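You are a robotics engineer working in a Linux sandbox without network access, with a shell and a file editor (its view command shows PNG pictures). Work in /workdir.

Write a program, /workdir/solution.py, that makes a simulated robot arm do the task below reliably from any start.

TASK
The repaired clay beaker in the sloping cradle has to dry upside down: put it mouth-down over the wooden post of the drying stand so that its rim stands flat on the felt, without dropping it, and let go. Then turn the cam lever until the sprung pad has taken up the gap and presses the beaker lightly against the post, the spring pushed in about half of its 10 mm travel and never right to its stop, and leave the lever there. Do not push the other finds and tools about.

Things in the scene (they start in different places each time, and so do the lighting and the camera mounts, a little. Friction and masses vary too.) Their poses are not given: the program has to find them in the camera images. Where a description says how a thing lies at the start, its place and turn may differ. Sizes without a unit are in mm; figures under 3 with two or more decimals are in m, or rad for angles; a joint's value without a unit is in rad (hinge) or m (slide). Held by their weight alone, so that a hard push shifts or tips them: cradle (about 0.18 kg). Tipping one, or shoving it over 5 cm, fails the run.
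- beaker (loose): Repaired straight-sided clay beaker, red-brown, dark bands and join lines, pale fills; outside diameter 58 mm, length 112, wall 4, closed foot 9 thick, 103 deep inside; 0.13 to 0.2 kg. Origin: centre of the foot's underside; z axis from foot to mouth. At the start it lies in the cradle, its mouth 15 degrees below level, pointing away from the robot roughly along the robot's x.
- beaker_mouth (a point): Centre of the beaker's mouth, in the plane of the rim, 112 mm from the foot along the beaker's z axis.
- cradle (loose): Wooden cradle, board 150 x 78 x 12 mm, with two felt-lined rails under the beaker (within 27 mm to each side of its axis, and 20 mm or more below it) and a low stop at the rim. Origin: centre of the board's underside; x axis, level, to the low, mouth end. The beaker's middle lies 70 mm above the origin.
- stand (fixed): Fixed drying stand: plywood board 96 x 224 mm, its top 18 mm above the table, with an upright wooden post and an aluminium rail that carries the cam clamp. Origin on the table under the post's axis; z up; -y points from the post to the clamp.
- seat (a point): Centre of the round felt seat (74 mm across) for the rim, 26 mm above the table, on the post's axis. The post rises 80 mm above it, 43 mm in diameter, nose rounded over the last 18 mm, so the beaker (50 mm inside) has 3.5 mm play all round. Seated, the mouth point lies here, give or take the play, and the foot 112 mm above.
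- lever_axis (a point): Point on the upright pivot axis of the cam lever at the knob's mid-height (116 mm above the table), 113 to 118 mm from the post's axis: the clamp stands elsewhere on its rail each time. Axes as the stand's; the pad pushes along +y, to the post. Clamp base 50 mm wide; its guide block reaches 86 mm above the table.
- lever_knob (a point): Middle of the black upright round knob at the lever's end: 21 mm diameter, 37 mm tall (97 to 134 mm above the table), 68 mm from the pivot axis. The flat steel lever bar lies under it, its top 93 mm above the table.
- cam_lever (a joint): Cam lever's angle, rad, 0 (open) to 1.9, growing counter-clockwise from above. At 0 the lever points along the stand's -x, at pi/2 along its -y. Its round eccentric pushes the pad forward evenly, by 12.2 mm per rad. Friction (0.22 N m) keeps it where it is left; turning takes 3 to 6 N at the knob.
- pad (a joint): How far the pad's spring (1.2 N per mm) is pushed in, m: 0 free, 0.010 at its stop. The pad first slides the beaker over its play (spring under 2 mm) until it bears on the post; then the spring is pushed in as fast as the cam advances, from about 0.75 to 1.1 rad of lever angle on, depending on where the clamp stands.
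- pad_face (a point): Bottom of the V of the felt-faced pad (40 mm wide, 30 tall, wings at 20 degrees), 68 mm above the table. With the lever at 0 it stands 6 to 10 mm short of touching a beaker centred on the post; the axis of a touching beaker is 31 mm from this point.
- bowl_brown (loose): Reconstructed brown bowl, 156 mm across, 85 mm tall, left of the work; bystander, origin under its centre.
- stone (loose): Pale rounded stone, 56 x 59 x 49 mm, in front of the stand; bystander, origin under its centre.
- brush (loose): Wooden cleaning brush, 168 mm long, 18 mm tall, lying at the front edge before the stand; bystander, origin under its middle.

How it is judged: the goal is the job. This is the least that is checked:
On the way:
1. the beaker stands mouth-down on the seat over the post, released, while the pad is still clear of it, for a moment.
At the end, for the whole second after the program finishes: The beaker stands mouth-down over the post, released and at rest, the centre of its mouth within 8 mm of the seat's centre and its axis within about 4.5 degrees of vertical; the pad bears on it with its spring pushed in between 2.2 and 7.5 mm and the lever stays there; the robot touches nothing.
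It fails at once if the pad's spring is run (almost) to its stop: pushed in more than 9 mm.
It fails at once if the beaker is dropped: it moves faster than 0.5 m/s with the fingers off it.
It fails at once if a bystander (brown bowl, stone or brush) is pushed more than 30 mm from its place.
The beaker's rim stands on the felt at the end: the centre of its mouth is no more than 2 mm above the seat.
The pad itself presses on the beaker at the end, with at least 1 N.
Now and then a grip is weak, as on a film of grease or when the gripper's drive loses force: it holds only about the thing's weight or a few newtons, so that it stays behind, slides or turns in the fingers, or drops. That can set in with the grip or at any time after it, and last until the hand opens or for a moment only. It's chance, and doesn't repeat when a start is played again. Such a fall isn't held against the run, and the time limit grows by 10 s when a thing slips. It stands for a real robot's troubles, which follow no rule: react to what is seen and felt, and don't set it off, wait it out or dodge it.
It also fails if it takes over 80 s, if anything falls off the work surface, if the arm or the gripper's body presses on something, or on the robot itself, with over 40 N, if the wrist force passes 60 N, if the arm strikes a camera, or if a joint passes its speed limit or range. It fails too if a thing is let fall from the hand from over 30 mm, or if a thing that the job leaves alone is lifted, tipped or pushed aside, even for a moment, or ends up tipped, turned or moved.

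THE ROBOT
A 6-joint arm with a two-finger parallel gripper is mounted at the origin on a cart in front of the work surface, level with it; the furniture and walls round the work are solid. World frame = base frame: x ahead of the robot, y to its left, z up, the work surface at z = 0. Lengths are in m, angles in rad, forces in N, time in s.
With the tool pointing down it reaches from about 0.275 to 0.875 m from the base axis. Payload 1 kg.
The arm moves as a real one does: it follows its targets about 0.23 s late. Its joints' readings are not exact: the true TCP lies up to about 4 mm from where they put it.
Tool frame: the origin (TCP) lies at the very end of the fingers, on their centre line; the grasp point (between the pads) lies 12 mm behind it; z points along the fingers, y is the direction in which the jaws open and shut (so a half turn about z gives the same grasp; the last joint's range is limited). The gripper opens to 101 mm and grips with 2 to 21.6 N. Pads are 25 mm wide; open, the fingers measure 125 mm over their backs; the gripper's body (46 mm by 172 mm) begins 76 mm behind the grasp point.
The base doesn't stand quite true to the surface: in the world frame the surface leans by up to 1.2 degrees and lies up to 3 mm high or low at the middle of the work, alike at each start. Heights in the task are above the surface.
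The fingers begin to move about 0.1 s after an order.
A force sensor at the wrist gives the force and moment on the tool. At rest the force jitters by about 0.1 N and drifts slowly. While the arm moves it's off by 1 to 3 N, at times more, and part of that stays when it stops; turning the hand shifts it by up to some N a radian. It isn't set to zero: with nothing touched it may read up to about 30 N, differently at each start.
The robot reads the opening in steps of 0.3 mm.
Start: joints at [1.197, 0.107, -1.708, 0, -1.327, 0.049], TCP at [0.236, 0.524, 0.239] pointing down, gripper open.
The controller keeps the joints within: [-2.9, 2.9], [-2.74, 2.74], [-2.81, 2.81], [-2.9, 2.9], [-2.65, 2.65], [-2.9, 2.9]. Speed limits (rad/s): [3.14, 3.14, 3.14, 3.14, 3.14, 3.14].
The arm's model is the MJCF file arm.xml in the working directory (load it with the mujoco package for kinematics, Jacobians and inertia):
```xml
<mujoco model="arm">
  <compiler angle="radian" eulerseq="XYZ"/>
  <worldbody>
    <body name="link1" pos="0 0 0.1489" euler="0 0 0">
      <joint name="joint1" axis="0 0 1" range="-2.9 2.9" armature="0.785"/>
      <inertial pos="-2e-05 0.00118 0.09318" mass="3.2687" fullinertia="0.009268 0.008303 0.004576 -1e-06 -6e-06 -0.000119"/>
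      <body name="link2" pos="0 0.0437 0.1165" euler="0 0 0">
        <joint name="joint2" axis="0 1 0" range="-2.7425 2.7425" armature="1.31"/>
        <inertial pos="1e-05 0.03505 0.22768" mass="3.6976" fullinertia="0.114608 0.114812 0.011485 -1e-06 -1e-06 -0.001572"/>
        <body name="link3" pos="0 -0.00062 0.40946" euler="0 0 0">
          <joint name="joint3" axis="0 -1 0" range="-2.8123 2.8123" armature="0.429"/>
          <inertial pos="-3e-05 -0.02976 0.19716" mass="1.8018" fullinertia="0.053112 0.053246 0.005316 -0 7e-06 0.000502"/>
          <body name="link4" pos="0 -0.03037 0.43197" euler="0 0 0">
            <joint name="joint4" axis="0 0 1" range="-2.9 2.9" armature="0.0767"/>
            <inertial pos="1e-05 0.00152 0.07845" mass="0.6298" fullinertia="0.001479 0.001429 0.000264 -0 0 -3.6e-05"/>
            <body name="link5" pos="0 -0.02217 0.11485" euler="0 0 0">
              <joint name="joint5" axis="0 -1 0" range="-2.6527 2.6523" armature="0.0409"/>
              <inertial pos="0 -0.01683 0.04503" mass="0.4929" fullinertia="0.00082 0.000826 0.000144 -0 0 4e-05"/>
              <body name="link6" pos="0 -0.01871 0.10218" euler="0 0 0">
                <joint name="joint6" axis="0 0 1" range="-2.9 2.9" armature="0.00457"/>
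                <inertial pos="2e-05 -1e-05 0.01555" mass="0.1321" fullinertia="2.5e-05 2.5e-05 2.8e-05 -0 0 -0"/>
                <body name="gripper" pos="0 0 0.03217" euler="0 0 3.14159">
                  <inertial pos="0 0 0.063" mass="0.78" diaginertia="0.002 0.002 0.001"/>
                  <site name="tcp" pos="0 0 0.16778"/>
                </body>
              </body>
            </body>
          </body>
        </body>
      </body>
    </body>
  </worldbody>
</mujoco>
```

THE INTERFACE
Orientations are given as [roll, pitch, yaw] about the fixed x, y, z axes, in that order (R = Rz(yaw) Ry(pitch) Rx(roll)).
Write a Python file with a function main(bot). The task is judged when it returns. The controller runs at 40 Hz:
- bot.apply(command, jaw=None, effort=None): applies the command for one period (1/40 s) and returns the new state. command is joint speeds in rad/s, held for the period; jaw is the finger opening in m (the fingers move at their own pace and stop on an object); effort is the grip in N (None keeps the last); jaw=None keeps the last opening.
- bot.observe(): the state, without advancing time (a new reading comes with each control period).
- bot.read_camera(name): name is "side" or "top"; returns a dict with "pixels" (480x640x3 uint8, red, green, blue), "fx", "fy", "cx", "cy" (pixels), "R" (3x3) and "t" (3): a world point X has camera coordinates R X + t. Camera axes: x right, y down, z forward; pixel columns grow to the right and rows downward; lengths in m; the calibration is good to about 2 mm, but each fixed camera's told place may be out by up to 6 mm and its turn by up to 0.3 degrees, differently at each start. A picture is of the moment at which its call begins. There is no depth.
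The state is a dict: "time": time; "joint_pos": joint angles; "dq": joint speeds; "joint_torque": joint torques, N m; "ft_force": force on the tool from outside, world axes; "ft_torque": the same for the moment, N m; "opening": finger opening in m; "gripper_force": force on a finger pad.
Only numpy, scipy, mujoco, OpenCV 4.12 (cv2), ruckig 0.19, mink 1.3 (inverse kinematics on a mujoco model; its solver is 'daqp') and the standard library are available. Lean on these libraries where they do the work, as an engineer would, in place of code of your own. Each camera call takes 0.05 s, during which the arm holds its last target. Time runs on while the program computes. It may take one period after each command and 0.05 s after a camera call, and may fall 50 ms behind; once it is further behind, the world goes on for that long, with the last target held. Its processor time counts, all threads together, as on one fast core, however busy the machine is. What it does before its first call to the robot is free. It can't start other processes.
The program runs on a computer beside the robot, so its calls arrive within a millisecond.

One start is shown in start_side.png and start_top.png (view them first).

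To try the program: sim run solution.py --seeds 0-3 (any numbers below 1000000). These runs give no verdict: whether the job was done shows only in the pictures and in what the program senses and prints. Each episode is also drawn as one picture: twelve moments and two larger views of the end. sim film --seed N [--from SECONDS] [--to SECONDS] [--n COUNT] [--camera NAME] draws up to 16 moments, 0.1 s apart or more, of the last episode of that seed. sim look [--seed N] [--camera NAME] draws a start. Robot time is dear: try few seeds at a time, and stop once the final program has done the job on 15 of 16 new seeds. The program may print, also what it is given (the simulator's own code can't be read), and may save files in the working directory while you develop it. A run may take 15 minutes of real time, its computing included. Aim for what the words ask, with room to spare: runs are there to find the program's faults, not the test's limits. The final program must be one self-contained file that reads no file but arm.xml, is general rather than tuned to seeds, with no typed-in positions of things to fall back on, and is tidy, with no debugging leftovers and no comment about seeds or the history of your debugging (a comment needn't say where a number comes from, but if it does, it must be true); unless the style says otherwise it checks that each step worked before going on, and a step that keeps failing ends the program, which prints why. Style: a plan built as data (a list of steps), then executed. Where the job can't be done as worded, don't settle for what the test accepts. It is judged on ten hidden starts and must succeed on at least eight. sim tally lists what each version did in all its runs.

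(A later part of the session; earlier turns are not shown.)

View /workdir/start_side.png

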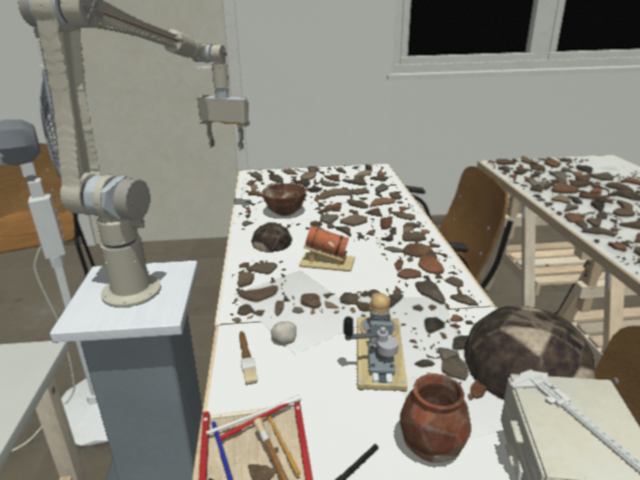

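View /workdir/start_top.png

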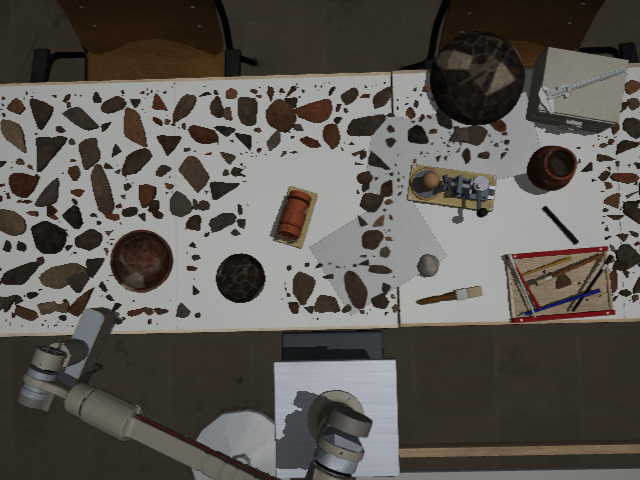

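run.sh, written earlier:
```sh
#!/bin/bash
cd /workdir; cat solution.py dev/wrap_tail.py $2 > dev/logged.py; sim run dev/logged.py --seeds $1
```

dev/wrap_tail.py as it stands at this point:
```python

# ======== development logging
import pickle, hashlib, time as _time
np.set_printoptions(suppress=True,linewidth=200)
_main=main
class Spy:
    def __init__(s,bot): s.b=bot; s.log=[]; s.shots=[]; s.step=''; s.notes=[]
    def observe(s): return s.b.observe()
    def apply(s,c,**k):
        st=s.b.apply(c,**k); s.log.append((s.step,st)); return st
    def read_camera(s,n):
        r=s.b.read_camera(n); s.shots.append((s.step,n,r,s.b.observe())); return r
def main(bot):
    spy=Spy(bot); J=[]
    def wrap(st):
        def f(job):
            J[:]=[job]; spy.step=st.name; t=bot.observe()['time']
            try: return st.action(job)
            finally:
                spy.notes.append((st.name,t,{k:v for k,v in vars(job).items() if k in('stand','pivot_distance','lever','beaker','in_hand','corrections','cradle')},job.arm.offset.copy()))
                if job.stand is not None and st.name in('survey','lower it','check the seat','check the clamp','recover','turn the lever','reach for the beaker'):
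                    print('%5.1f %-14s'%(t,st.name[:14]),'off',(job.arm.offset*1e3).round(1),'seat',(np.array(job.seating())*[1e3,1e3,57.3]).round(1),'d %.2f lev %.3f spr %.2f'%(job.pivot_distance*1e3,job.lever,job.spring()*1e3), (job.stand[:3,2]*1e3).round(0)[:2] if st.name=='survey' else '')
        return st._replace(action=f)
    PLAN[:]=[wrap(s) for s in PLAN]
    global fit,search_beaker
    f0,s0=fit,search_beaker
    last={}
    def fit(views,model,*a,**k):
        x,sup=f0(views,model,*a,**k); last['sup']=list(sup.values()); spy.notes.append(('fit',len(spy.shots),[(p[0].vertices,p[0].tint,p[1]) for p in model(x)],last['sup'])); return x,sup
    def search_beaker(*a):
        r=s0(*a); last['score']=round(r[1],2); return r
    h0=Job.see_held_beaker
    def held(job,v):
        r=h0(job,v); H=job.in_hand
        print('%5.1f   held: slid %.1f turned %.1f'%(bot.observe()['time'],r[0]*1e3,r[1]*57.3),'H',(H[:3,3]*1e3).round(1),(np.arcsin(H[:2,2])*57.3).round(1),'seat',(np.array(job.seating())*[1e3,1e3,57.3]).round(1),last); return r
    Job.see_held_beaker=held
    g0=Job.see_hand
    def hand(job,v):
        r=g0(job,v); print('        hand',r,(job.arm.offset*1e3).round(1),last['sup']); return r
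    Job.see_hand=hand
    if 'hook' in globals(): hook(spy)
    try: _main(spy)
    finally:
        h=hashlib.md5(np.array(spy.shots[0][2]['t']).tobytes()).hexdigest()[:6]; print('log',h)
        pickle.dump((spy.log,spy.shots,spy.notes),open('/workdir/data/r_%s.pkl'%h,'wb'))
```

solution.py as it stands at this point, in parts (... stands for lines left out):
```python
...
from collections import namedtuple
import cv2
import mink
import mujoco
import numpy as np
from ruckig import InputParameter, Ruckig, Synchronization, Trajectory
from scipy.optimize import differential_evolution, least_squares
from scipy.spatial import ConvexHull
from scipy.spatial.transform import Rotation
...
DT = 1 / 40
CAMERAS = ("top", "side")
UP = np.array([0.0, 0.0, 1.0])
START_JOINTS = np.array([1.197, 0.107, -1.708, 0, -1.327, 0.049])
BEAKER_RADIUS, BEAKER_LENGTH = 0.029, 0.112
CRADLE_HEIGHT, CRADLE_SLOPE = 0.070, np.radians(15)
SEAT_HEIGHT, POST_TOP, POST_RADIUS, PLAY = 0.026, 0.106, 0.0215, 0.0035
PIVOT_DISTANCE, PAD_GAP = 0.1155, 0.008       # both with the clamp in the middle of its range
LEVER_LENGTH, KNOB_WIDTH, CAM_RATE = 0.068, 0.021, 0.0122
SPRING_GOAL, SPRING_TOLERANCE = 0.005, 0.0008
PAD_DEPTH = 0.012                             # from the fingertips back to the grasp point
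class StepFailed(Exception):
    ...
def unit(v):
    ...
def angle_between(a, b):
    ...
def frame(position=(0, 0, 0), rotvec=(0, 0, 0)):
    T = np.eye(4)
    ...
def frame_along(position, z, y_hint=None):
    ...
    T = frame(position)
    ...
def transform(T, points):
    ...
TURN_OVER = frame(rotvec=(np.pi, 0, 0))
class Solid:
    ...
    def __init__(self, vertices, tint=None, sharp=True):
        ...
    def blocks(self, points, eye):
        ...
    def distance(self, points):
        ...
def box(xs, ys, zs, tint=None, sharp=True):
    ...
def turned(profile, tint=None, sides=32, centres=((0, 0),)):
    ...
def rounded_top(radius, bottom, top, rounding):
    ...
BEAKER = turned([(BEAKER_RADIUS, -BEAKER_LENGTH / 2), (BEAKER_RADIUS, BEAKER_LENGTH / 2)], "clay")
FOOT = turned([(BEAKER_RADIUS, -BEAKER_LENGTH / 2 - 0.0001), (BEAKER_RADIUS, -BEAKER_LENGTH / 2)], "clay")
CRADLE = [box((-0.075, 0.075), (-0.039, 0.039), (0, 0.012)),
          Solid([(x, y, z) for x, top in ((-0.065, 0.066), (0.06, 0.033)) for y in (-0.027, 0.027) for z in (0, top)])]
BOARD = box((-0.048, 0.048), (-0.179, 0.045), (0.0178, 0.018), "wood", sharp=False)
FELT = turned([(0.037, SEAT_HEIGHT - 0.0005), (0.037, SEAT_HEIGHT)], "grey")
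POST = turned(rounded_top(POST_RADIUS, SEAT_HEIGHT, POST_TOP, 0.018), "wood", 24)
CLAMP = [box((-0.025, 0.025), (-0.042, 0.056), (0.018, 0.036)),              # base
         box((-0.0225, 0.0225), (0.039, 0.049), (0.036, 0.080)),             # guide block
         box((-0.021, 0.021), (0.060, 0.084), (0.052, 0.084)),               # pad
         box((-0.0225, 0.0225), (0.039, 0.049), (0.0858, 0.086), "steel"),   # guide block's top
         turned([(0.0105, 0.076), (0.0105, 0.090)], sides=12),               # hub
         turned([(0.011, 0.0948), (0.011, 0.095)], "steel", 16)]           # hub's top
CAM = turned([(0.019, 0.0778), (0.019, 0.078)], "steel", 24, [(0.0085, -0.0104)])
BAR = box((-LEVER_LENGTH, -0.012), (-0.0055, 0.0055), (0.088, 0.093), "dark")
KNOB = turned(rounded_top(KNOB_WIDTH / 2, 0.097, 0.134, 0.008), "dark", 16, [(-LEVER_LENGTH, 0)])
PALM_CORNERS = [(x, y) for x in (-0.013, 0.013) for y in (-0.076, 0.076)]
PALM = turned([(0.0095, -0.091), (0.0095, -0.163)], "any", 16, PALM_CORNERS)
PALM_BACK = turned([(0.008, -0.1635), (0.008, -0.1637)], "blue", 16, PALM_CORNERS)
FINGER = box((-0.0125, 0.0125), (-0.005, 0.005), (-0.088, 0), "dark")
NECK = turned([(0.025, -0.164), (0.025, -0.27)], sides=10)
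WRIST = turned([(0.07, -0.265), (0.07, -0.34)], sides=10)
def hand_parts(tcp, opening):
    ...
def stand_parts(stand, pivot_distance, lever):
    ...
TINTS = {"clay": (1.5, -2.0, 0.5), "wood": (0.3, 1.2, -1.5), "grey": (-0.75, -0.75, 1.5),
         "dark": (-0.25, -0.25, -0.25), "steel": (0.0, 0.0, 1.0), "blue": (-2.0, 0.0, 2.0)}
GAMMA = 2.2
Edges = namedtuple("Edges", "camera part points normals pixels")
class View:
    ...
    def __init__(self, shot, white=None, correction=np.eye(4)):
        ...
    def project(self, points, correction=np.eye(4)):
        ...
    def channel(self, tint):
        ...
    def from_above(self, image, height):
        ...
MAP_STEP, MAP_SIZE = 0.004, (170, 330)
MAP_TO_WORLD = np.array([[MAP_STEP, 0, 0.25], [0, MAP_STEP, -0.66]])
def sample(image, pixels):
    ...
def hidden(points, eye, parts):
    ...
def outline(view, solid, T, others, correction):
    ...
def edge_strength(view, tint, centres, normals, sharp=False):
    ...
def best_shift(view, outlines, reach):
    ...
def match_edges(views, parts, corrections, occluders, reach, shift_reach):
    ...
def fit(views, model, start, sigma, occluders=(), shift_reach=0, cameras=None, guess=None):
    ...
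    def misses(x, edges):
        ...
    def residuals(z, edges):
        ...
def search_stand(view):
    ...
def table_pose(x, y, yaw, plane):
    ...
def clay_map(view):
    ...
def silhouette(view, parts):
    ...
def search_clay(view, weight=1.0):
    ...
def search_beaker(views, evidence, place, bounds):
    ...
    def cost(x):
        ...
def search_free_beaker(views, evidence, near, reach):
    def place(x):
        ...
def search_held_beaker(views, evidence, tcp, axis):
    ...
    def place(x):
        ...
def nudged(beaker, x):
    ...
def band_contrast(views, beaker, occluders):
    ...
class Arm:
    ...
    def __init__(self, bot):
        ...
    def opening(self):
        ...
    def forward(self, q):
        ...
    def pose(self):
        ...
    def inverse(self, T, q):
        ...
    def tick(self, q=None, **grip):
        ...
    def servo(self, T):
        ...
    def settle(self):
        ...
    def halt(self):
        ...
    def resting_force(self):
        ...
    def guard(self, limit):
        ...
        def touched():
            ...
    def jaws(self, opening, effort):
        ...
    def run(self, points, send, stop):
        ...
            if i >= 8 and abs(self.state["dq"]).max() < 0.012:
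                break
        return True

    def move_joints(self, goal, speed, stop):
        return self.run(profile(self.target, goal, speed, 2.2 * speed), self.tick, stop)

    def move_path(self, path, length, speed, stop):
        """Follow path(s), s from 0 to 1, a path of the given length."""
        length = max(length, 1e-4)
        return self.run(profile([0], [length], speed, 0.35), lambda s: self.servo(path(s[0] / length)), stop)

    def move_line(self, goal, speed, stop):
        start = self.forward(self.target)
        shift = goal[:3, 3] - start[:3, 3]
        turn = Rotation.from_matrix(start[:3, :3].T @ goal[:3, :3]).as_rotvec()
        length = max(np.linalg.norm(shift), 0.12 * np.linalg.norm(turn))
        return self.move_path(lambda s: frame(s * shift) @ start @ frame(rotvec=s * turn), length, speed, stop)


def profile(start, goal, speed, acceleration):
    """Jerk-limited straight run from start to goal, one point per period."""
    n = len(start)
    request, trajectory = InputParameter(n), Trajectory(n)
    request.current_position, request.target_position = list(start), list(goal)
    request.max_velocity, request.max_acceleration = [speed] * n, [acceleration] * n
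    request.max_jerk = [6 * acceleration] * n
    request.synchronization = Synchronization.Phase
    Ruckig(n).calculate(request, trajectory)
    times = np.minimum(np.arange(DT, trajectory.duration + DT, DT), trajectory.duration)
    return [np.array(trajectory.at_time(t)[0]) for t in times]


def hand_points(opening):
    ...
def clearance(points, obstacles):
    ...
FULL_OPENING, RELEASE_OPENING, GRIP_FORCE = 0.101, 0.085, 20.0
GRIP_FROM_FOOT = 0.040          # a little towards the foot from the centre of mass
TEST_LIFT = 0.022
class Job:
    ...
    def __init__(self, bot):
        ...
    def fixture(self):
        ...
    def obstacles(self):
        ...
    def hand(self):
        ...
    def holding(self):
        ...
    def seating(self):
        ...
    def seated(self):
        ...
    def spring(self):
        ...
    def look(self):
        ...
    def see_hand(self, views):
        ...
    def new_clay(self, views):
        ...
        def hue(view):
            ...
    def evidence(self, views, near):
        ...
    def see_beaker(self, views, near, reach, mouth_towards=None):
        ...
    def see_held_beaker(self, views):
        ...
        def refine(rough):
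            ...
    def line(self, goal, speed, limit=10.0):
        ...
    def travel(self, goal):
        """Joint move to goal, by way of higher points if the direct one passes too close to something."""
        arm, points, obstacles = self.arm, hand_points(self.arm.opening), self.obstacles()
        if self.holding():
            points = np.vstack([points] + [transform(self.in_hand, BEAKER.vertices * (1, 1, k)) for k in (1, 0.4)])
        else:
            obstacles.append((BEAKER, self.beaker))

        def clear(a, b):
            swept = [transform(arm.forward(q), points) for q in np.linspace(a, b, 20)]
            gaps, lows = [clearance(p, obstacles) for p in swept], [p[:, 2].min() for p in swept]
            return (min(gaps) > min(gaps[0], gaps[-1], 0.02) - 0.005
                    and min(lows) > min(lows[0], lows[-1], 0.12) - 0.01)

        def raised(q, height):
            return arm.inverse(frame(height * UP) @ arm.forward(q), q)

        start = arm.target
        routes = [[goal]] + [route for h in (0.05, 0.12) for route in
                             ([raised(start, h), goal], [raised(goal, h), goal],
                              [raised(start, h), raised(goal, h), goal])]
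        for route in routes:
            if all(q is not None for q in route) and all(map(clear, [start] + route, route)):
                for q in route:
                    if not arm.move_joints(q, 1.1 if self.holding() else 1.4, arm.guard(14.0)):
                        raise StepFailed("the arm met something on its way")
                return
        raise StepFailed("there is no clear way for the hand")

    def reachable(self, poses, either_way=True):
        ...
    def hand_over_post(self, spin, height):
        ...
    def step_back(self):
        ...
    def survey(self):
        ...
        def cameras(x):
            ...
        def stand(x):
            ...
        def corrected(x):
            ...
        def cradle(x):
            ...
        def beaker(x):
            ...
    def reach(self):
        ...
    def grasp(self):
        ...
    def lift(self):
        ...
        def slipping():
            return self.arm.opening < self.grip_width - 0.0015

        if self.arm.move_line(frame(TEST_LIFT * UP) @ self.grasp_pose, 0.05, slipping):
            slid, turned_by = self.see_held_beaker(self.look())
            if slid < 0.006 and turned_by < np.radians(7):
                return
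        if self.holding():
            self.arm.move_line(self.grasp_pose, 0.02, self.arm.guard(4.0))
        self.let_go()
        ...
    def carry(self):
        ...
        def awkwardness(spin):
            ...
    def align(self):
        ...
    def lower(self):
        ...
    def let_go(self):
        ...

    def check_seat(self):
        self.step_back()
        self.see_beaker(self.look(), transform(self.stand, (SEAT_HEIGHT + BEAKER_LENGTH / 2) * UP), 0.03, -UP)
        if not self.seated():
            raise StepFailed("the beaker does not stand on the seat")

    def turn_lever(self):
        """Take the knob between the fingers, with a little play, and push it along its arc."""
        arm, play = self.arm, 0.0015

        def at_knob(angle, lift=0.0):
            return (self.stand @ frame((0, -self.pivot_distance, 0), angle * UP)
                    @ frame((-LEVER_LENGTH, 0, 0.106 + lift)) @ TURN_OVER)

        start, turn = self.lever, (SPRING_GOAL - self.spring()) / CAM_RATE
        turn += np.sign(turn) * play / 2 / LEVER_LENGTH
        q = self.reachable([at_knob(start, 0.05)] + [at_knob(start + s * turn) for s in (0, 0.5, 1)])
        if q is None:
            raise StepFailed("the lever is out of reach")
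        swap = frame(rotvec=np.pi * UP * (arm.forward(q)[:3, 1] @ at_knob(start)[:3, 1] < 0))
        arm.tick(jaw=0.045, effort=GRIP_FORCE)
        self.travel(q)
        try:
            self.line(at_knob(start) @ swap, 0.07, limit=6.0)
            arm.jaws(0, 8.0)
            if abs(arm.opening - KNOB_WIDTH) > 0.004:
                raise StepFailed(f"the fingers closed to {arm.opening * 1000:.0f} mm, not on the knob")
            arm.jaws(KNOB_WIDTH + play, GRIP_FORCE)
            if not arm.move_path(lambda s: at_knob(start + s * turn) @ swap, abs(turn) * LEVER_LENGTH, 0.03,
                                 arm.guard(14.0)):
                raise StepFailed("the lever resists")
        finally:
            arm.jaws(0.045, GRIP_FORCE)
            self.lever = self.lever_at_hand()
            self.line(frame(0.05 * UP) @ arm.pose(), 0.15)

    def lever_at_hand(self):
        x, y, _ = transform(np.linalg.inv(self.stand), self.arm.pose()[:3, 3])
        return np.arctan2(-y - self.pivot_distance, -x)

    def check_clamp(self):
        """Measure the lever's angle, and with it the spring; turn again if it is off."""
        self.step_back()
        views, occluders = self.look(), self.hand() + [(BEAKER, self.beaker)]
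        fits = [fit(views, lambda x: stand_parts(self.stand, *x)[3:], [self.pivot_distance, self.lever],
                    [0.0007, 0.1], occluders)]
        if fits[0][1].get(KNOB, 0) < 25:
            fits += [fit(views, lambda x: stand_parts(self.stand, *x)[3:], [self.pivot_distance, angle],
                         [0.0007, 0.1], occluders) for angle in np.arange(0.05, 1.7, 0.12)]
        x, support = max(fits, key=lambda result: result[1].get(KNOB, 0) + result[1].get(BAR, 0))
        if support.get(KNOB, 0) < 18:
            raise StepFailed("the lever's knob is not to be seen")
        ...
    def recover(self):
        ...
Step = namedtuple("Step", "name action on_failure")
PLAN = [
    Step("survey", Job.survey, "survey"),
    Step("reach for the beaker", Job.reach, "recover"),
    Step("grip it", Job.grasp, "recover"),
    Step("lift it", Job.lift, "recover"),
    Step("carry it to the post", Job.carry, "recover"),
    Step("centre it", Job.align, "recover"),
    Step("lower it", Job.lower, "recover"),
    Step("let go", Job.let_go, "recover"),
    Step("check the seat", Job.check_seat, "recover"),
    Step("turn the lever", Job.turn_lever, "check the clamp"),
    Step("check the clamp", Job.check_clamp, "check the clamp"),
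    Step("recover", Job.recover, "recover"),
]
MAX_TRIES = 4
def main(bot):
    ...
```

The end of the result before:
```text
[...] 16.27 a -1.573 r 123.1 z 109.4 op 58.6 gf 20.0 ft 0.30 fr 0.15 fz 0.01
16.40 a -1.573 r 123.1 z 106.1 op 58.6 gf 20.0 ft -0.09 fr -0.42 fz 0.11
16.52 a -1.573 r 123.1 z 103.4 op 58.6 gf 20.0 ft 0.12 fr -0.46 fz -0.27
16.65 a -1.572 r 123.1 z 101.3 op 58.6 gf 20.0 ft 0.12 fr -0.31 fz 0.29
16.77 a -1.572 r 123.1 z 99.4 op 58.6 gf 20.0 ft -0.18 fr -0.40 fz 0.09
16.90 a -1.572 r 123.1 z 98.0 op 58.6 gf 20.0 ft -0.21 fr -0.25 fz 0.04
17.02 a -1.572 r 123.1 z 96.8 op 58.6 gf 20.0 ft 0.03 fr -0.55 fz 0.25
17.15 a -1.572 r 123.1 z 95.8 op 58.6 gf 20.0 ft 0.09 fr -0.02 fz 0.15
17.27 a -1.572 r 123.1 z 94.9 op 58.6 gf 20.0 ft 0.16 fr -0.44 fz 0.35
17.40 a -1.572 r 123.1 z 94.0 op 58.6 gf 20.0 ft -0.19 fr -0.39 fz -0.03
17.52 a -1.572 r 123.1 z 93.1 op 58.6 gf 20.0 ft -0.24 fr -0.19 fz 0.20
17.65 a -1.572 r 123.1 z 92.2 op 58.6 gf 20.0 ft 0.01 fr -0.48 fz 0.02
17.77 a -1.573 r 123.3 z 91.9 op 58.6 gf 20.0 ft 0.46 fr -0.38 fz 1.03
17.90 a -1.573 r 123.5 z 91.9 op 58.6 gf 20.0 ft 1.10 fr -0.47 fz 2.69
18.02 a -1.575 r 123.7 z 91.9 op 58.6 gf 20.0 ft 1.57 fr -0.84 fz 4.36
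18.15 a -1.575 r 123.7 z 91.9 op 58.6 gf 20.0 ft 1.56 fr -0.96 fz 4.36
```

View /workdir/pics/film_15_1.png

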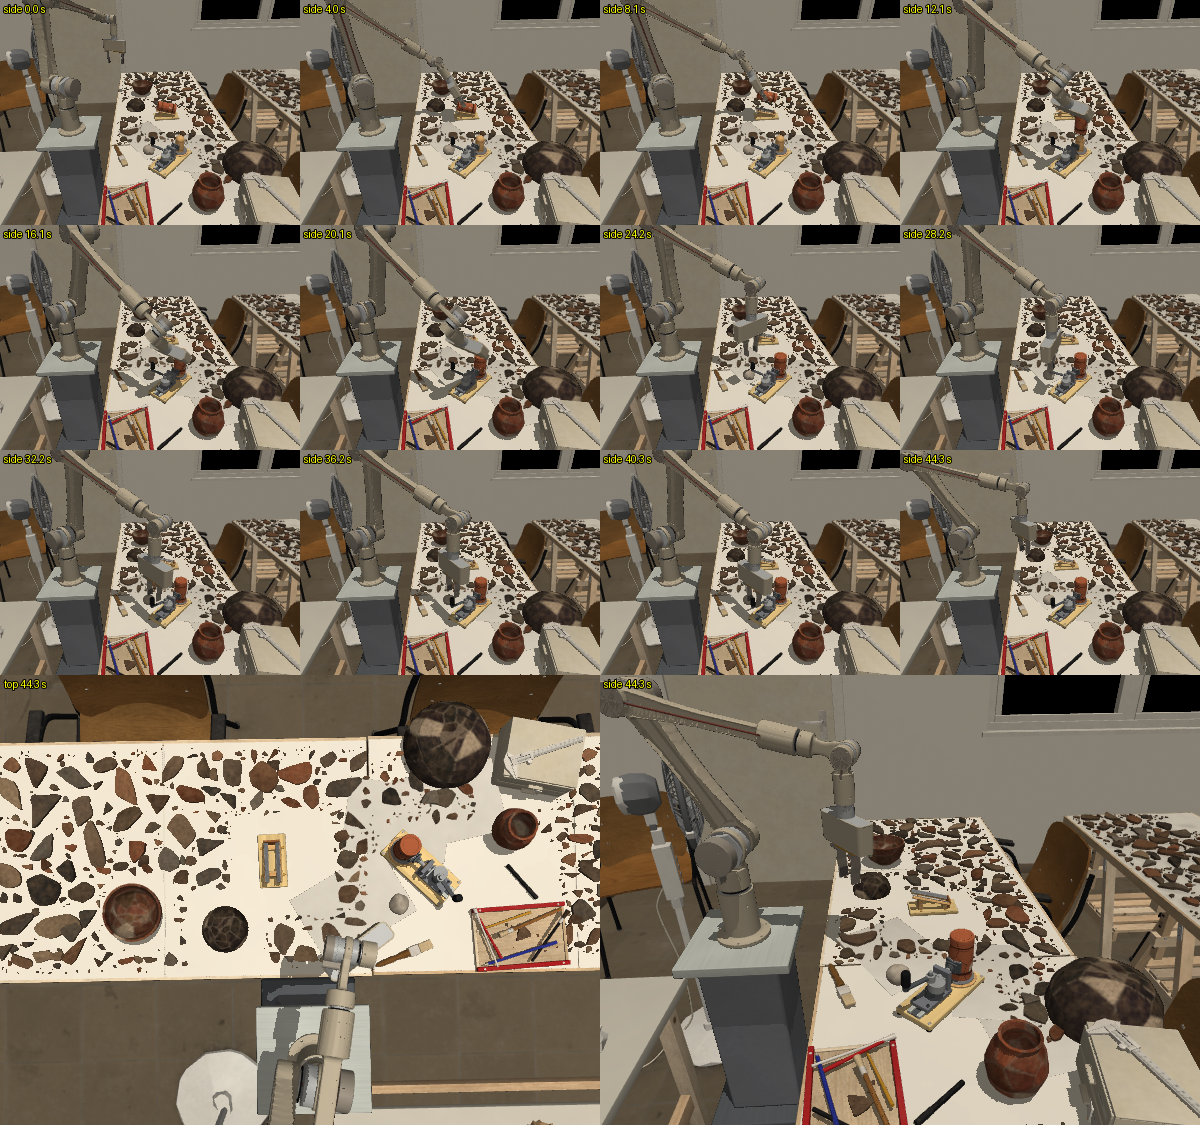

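```bash
cd /workdir; cat > dev/ed.py <<'E'
s=open('/workdir/solution.py').read()
def rep(a,b):
    global s
    assert s.count(a)==1,(s.count(a),a)
    s=s.replace(a,b)
def between(a,b,new):
    global s
    i=s.index(a); j=s.index(b,i); s=s[:i]+new+s[j:]
def save(): open('/workdir/solution.py','w').write(s)
E
cd dev; python - <<'E'
from ed import *
between('    def turn_lever','    def lever_at_hand','''    def turn_lever(self):
        """Take the knob between the fingers, with a little play, and push it along its arc."""
        arm, play = self.arm, 0.0015

        def at_knob(angle, lift=0.0):
            return (self.stand @ frame((0, -self.pivot_distance, 0), angle * UP)
                    @ frame((-LEVER_LENGTH, 0, 0.106 + lift)) @ TURN_OVER)

        start, turn = self.lever, (SPRING_GOAL - self.spring()) / CAM_RATE
        q = self.reachable([at_knob(start, 0.05)] + [at_knob(start + s * turn) for s in (0, 0.5, 1, 1.2)])
        if q is None:
            raise StepFailed("the lever is out of reach")
        swap = frame(rotvec=np.pi * UP * (arm.forward(q)[:3, 1] @ at_knob(start)[:3, 1] < 0))
        arm.tick(jaw=0.045, effort=GRIP_FORCE)
        self.travel(q)
        try:
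            self.line(at_knob(start) @ swap, 0.07, limit=5.0)
            arm.jaws(0, 8.0)
            if abs(arm.opening - KNOB_WIDTH) > 0.004:
                raise StepFailed(f"the fingers closed to {arm.opening * 1000:.0f} mm, not on the knob")
            # The knob has centred the hand on itself; that shift tells on the angle less as the lever turns.
            goal = start + turn + (self.lever_at_hand() - start) * np.cos(turn) + np.sign(turn) * play / LEVER_LENGTH
            arm.jaws(KNOB_WIDTH + play, GRIP_FORCE)
            self.push_lever(lambda angle: at_knob(angle) @ swap, start, goal)
        finally:
            self.lever = self.lever_at_hand()
            arm.halt()
            arm.jaws(0.045, GRIP_FORCE)
            self.line(frame(0.05 * UP) @ arm.pose(), 0.15)

    def push_lever(self, pose_at, angle, goal):
        """The arm yields under the load, so its target leads until the hand itself is at the goal."""
        blocked, direction, rate = self.arm.guard(14.0), np.sign(goal - self.lever_at_hand()), 0.0
        while (left := direction * (goal - self.lever_at_hand())) > 0:
            rate = min(rate + 2 * DT, 0.55, 0.06 + 1.5 * left)
            angle += direction * rate * DT
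            self.arm.servo(pose_at(angle))
            if blocked() or direction * (angle - goal) > 0.22:
                raise StepFailed("the lever resists")

''')
rep('''        if self.holding():
            return "centre it"
''','''        if self.holding():
            self.beaker = self.arm.pose() @ self.in_hand
            return "centre it" if self.seating()[0] < 0.04 else "carry it to the post"
''')
between('    def move_path','def profile','''    def move_line(self, goal, speed, stop):
        start = self.forward(self.target)
        shift = goal[:3, 3] - start[:3, 3]
        turn = Rotation.from_matrix(start[:3, :3].T @ goal[:3, :3]).as_rotvec()
        length = max(np.linalg.norm(shift), 0.12 * np.linalg.norm(turn), 1e-4)
        shares = np.ravel(profile([0], [length], speed, 0.35)) / length
        return self.run([frame(s * shift) @ start @ frame(rotvec=s * turn) for s in shares], self.servo, stop)


''')
save()
E
cd ..; sed -i "s/st.name in('survey','lower it','check the seat','check the clamp','recover','turn the lever','reach for the beaker')/st.name in('survey','lower it','check the seat','check the clamp','recover','turn the lever')/" dev/wrap_tail.py; dev/run.sh 3-10
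```

```text
seed 3: ran (35.45 s, 1.3 s of it while the program computed)
  peaks (forces smoothed over 0.04 s; joint_speed as a share of its limit): {'wrist_N': 7.43, 'joint_speed': 0.44}
  printed:
      0.0 survey         off [0. 0. 0.] seat [366.7  29.5  75. ] d 115.86 lev 0.151 spr -10.02 [ 5. 17.]
            hand True [-0.9 -1.4  1.7] [92, 88, 57]
      6.6   held: slid 1.1 turned 0.2 H [11.1  1.3  0.1] [45.2  0. ] seat [364.9  50.6  75.1] {'sup': [80, 0], 'score': np.float64(0.53)}
            hand True [ 0.4 -4.4  4.6] [117, 76, 24]
     12.6   held: slid 2.2 turned 1.3 H [10.2  0.2  1.8] [46.4  0.3] seat [  3.9 113.3   1.3] {'sup': [79, 30], 'score': np.float64(0.44)}
     13.9   held: slid 1.4 turned 0.0 H [11.4  0.2  2.5] [46.5  0.3] seat [ 0.6 87.5  0.1] {'sup': [71, 29], 'score': np.float64(0.43)}
     13.9 lower it       off [ 0.4 -4.4  4.6] seat [0.2 1.6 0.1] d 115.86 lev 0.151 spr -10.02 
     20.2 check the seat off [ 0.4 -4.4  4.6] seat [ 0.8 -1.9  0.6] d 115.86 lev 0.151 spr -10.02 
     22.5 turn the lever off [ 0.4 -4.4  4.6] seat [ 0.8 -1.9  0.6] d 115.86 lev 1.416 spr 5.41 
    Done: lever at 1.41 rad, spring pushed in about 5.4 mm.
     32.0 check the clam off [ 0.4 -4.4  4.6] seat [ 3.6 -1.8  0.9] d 115.84 lev 1.410 spr 5.35 
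    log 736f0b
seed 4: ran (34.93 s, 1.32 s of it while the program computed)
  peaks (forces smoothed over 0.04 s; joint_speed as a share of its limit): {'wrist_N': 6.88, 'joint_speed': 0.44}
  printed:
      0.0 survey         off [0. 0. 0.] seat [327.7  29.5  75. ] d 115.21 lev 0.187 spr -8.93 [1. 7.]
            hand True [-4.5  0.4  5.1] [97, 81, 58]
      7.0   held: slid 0.8 turned 0.4 H [10.8  0.7 -1.1] [44.6 -0.1] seat [327.4  51.   74.6] {'sup': [70, 2], 'score': np.float64(0.53)}
            hand True [-3.8 -1.7  0.5] [115, 71, 24]
     12.3   held: slid 1.1 turned 1.8 H [11.5  0.2 -0.3] [46.4  0.3] seat [  3.6 104.5   1.9] {'sup': [60, 36], 'score': np.float64(0.24)}
     13.5   held: slid 0.6 turned 0.5 H [12.1  0.1 -0.2] [45.9  0.4] seat [ 0.5 88.2  0.5] {'sup': [57, 35], 'score': np.float64(0.25)}
     13.5 lower it       off [-3.8 -1.7  0.5] seat [1.1 1.  0.7] d 115.21 lev 0.187 spr -8.93 
     19.9 check the seat off [-3.8 -1.7  0.5] seat [ 0.4 -0.9  0.9] d 115.21 lev 0.187 spr -8.93 
     22.2 turn the lever off [-3.8 -1.7  0.5] seat [ 0.4 -0.9  0.9] d 115.21 lev 1.370 spr 5.50 
    Done: lever at 1.36 rad, spring pushed in about 5.5 mm.
     31.5 check the clam off [-3.8 -1.7  0.5] seat [ 4.5 -0.9  0.8] d 115.10 lev 1.357 spr 5.46 
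    log a91458
seed 5: ran (36.48 s, 1.31 s of it while the program computed)
  peaks (forces smoothed over 0.04 s; joint_speed as a share of its limit): {'wrist_N': 7.32, 'joint_speed': 0.45}
  printed:
      0.0 survey         off [0. 0. 0.] seat [344.8  29.5  75. ] d 115.23 lev 0.166 spr -9.20 [-2. 12.]
            hand True [-3.3 -2.   4.5] [90, 69, 60]
      6.8   held: slid 1.0 turned 0.3 H [11.2  1.6 -0.5] [44.7 -0.1] seat [343.2  50.9  74.7] {'sup': [78, 2], 'score': np.float64(0.6)}
            hand True [-3.3 -3.8  2. ] [87, 110, 29]
     13.0   held: slid 1.0 turned 0.1 H [11.6  1.2 -1.4] [44.8 -0. ] seat [  3.1 108.8   0.1] {'sup': [87, 29], 'score': np.float64(0.44)}
     14.2   held: slid 0.4 turned 0.2 H [11.6  1.5 -1. ] [44.9  0.2] seat [ 0.1 88.6  0.1] {'sup': [78, 28], 'score': np.float64(0.43)}
     14.2 lower it       off [-3.3 -3.8  2. ] seat [0.9 1.  0.1] d 115.23 lev 0.166 spr -9.20 
     20.7 check the seat off [-3.3 -3.8  2. ] seat [ 0.5 -0.7  0.2] d 115.23 lev 0.166 spr -9.20 
     22.9 turn the lever off [-3.3 -3.8  2. ] seat [ 0.5 -0.7  0.2] d 115.23 lev 1.366 spr 5.44 
    Done: lever at 1.35 rad, spring pushed in about 5.5 mm.
     33.1 check the clam off [-3.3 -3.8  2. ] seat [ 4.3 -0.8  0.2] d 114.98 lev 1.352 spr 5.52 
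    log 75afcd
seed 6: ran (37.19 s, 1.34 s of it while the program computed)
  peaks (forces smoothed over 0.04 s; joint_speed as a share of its limit): {'wrist_N': 7.84, 'joint_speed': 0.45}
  printed:
      0.0 survey         off [0. 0. 0.] seat [349.6  29.5  75. ] d 117.50 lev 0.157 spr -11.58 [-2. 18.]
            hand True [-1.  -2.3  2.1] [92, 80, 57]
      6.7   held: slid 2.8 turned 0.3 H [10.  -1.6  1.2] [45.2  0. ] seat [350.8  49.3  75.2] {'sup': [76, 0], 'score': np.float64(0.57)}
            hand True [ 0.1 -5.9  3.9] [108, 110, 34]
     12.8   held: slid 4.4 turned 0.8 H [ 6.7  1.  -0. ] [45.8  0.5] seat [  1.4 116.1   0.7] {'sup': [88, 33], 'score': np.float64(0.37)}
     14.1   held: slid 1.5 turned 0.6 H [7.6 1.  1.1] [45.2  0.5] seat [ 0.9 87.4  0.6] {'sup': [68, 27], 'score': np.float64(0.35)}
     14.1 lower it       off [ 0.1 -5.9  3.9] seat [1.7 1.3 0.8] d 117.50 lev 0.157 spr -11.58 
     20.4 check the seat off [ 0.1 -5.9  3.9] seat [ 1.2 -1.2  0.7] d 117.50 lev 0.157 spr -11.58 
     23.4 turn the lever off [ 0.1 -5.9  3.9] seat [ 1.2 -1.2  0.7] d 117.50 lev 1.547 spr 5.37 
    Done: lever at 1.54 rad, spring pushed in about 5.4 mm.
     33.9 check the clam off [ 0.1 -5.9  3.9] seat [ 5.4 -1.4  1. ] d 117.40 lev 1.543 spr 5.43 
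    log a8397c
seed 7: ran (36.39 s, 1.34 s of it while the program computed)
  peaks (forces smoothed over 0.04 s; joint_speed as a share of its limit): {'wrist_N': 7.26, 'joint_speed': 0.45}
  printed:
      0.0 survey         off [0. 0. 0.] seat [374.2  29.5  75. ] d 116.39 lev 0.095 spr -11.23 [ 1. 13.]
            hand True [-4.  -0.4  1.2] [98, 86, 59]
      6.7   held: slid 1.2 turned 0.1 H [10.9 -0.7  0. ] [45. -0.] seat [374.6  50.6  75. ] {'sup': [76, 3], 'score': np.float64(0.38)}
            hand True [-2.  -3.4  3.7] [134, 90, 22]
     12.0   held: slid 4.7 turned 1.1 H [7.4 0.8 2.9] [46.1  0.4] seat [  3.1 114.2   1.1] {'sup': [65, 37], 'score': np.float64(0.17)}
     13.3   held: slid 0.4 turned 0.3 H [7.1 1.1 3. ] [45.8  0.3] seat [ 0.7 88.9  0.3] {'sup': [65, 28], 'score': np.float64(0.19)}
     13.3 lower it       off [-2.  -3.4  3.7] seat [1.5 1.8 0.5] d 116.39 lev 0.095 spr -11.23 
     19.7 check the seat off [-2.  -3.4  3.7] seat [ 1.9 -1.4  1.2] d 116.39 lev 0.095 spr -11.23 
     22.7 turn the lever off [-2.  -3.4  3.7] seat [ 1.9 -1.4  1.2] d 116.39 lev 1.458 spr 5.40 
    Done: lever at 1.46 rad, spring pushed in about 5.6 mm.
     33.2 check the clam off [-2.  -3.4  3.7] seat [ 4.1 -1.2  0.5] d 116.24 lev 1.459 spr 5.56 
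    log 44f4dc
seed 8: ran (34.11 s, 1.21 s of it while the program computed)
  peaks (forces smoothed over 0.04 s; joint_speed as a share of its limit): {'wrist_N': 6.65, 'joint_speed': 0.45}
  printed:
      0.0 survey         off [0. 0. 0.] seat [529.7  29.5  75. ] d 116.37 lev 0.161 spr -10.40 [ 1. 14.]
            hand True [-1.7 -5.4  2.8] [73, 85, 62]
      6.6   held: slid 0.7 turned 0.9 H [11.1  0.4 -0.9] [44.1  0. ] seat [528.8  50.5  74.1] {'sup': [83, 1], 'score': np.float64(0.4)}
            hand True [-1.9 -5.8  2.4] [116, 114, 19]
     10.7   held: slid 1.1 turned 1.2 H [11.3  1.   0. ] [45.3  0.1] seat [  0.7 109.    1.3] {'sup': [97, 34], 'score': np.float64(0.2)}
     12.0   held: slid 0.8 turned 0.3 H [11.7  0.3 -0.1] [45.5  0.2] seat [ 1.1 88.7  0.3] {'sup': [82, 33], 'score': np.float64(0.21)}
     12.0 lower it       off [-1.9 -5.8  2.4] seat [1.8 0.9 0.1] d 116.37 lev 0.161 spr -10.40 
     18.4 check the seat off [-1.9 -5.8  2.4] seat [ 1.5 -1.   0.4] d 116.37 lev 0.161 spr -10.40 
     20.6 turn the lever off [-1.9 -5.8  2.4] seat [ 1.5 -1.   0.4] d 116.37 lev 1.454 spr 5.38 
    Done: lever at 1.45 rad, spring pushed in about 5.3 mm.
     30.8 check the clam off [-1.9 -5.8  2.4] seat [ 4.7 -0.1  0.4] d 116.38 lev 1.451 spr 5.32 
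    log 05b21c
seed 9: ran (34.38 s, 1.23 s of it while the program computed)
  peaks (forces smoothed over 0.04 s; joint_speed as a share of its limit): {'wrist_N': 6.78, 'joint_speed': 0.45}
  printed:
      0.0 survey         off [0. 0. 0.] seat [360.   29.5  75. ] d 116.67 lev 0.186 spr -10.40 [-4.  8.]
            hand True [-0.   1.5  1.9] [84, 93, 53]
      6.6   held: slid 2.0 turned 0.2 H [11.4 -0.  -2.2] [44.8  0. ] seat [359.7  52.4  74.8] {'sup': [71, 0], 'score': np.float64(0.34)}
            hand True [-0.6 -0.1 -1. ] [91, 97, 19]
     10.8   held: slid 4.1 turned 0.0 H [9.1 0.6 1.1] [44.8  0. ] seat [  2.6 106.4   0.1] {'sup': [68, 35], 'score': np.float64(0.12)}
     12.1   held: slid 0.2 turned 0.2 H [9.  0.5 0.9] [44.8  0.2] seat [ 0.3 89.   0.1] {'sup': [57, 34], 'score': np.float64(0.13)}
     12.1 lower it       off [-0.6 -0.1 -1. ] seat [0.6 0.3 0.3] d 116.67 lev 0.186 spr -10.40 
     18.6 check the seat off [-0.6 -0.1 -1. ] seat [ 0.7 -0.3  0.5] d 116.67 lev 0.186 spr -10.40 
     20.8 turn the lever off [-0.6 -0.1 -1. ] seat [ 0.7 -0.3  0.5] d 116.67 lev 1.482 spr 5.41 
    Done: lever at 1.48 rad, spring pushed in about 5.6 mm.
     31.0 check the clam off [-0.6 -0.1 -1. ] seat [ 4.5 -0.6  0.3] d 116.46 lev 1.482 spr 5.63 
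    log 62d16a
seed 10: ran (35.29 s, 1.27 s of it while the program computed)
  peaks (forces smoothed over 0.04 s; joint_speed as a share of its limit): {'wrist_N': 7.53, 'joint_speed': 0.44}
  printed:
      0.0 survey         off [0. 0. 0.] seat [324.1  29.5  75. ] d 114.90 lev 0.157 spr -8.98 [4. 8.]
            hand True [-2.3  4.5  4.6] [98, 90, 76]
      6.8   held: slid 0.3 turned 0.5 H [10.8  0.  -0.5] [45.5 -0. ] seat [323.8  51.4  75.5] {'sup': [73, 4], 'score': np.float64(0.45)}
            hand True [-0.9  1.6  3. ] [131, 60, 24]
     12.8   held: slid 1.4 turned 0.7 H [9.7 0.4 0.2] [46.1  0.2] seat [  2.7 109.7   0.7] {'sup': [74, 32], 'score': np.float64(0.29)}
     14.1   held: slid 1.7 turned 0.1 H [11.   0.5  1.3] [46.2  0.2] seat [ 0.6 87.1  0.2] {'sup': [73, 30], 'score': np.float64(0.27)}
     14.1 lower it       off [-0.9  1.6  3. ] seat [0.5 1.9 0.2] d 114.90 lev 0.157 spr -8.98 
     20.4 check the seat off [-0.9  1.6  3. ] seat [ 0.4 -0.7  0.5] d 114.90 lev 0.157 spr -8.98 
     22.6 turn the lever off [-0.9  1.6  3. ] seat [ 0.4 -0.7  0.5] d 114.90 lev 1.348 spr 5.54 
    Done: lever at 1.32 rad, spring pushed in about 5.4 mm.
     31.9 check the clam off [-0.9  1.6  3. ] seat [ 5.1 -1.   0.1] d 114.76 lev 1.321 spr 5.36 
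    log c1e0c0
seed 3 drawn, picture: /workdir/pics/film_23_3.png
seed 4 drawn, picture: /workdir/pics/film_23_4.png
seed 5 drawn, picture: /workdir/pics/film_23_5.png
seed 6 drawn, picture: /workdir/pics/film_23_6.png
seed 7 drawn, picture: /workdir/pics/film_23_7.png
seed 8 drawn, picture: /workdir/pics/film_23_8.png
seed 9 drawn, picture: /workdir/pics/film_23_9.png
seed 10 drawn, picture: /workdir/pics/film_23_10.png
8 run
```

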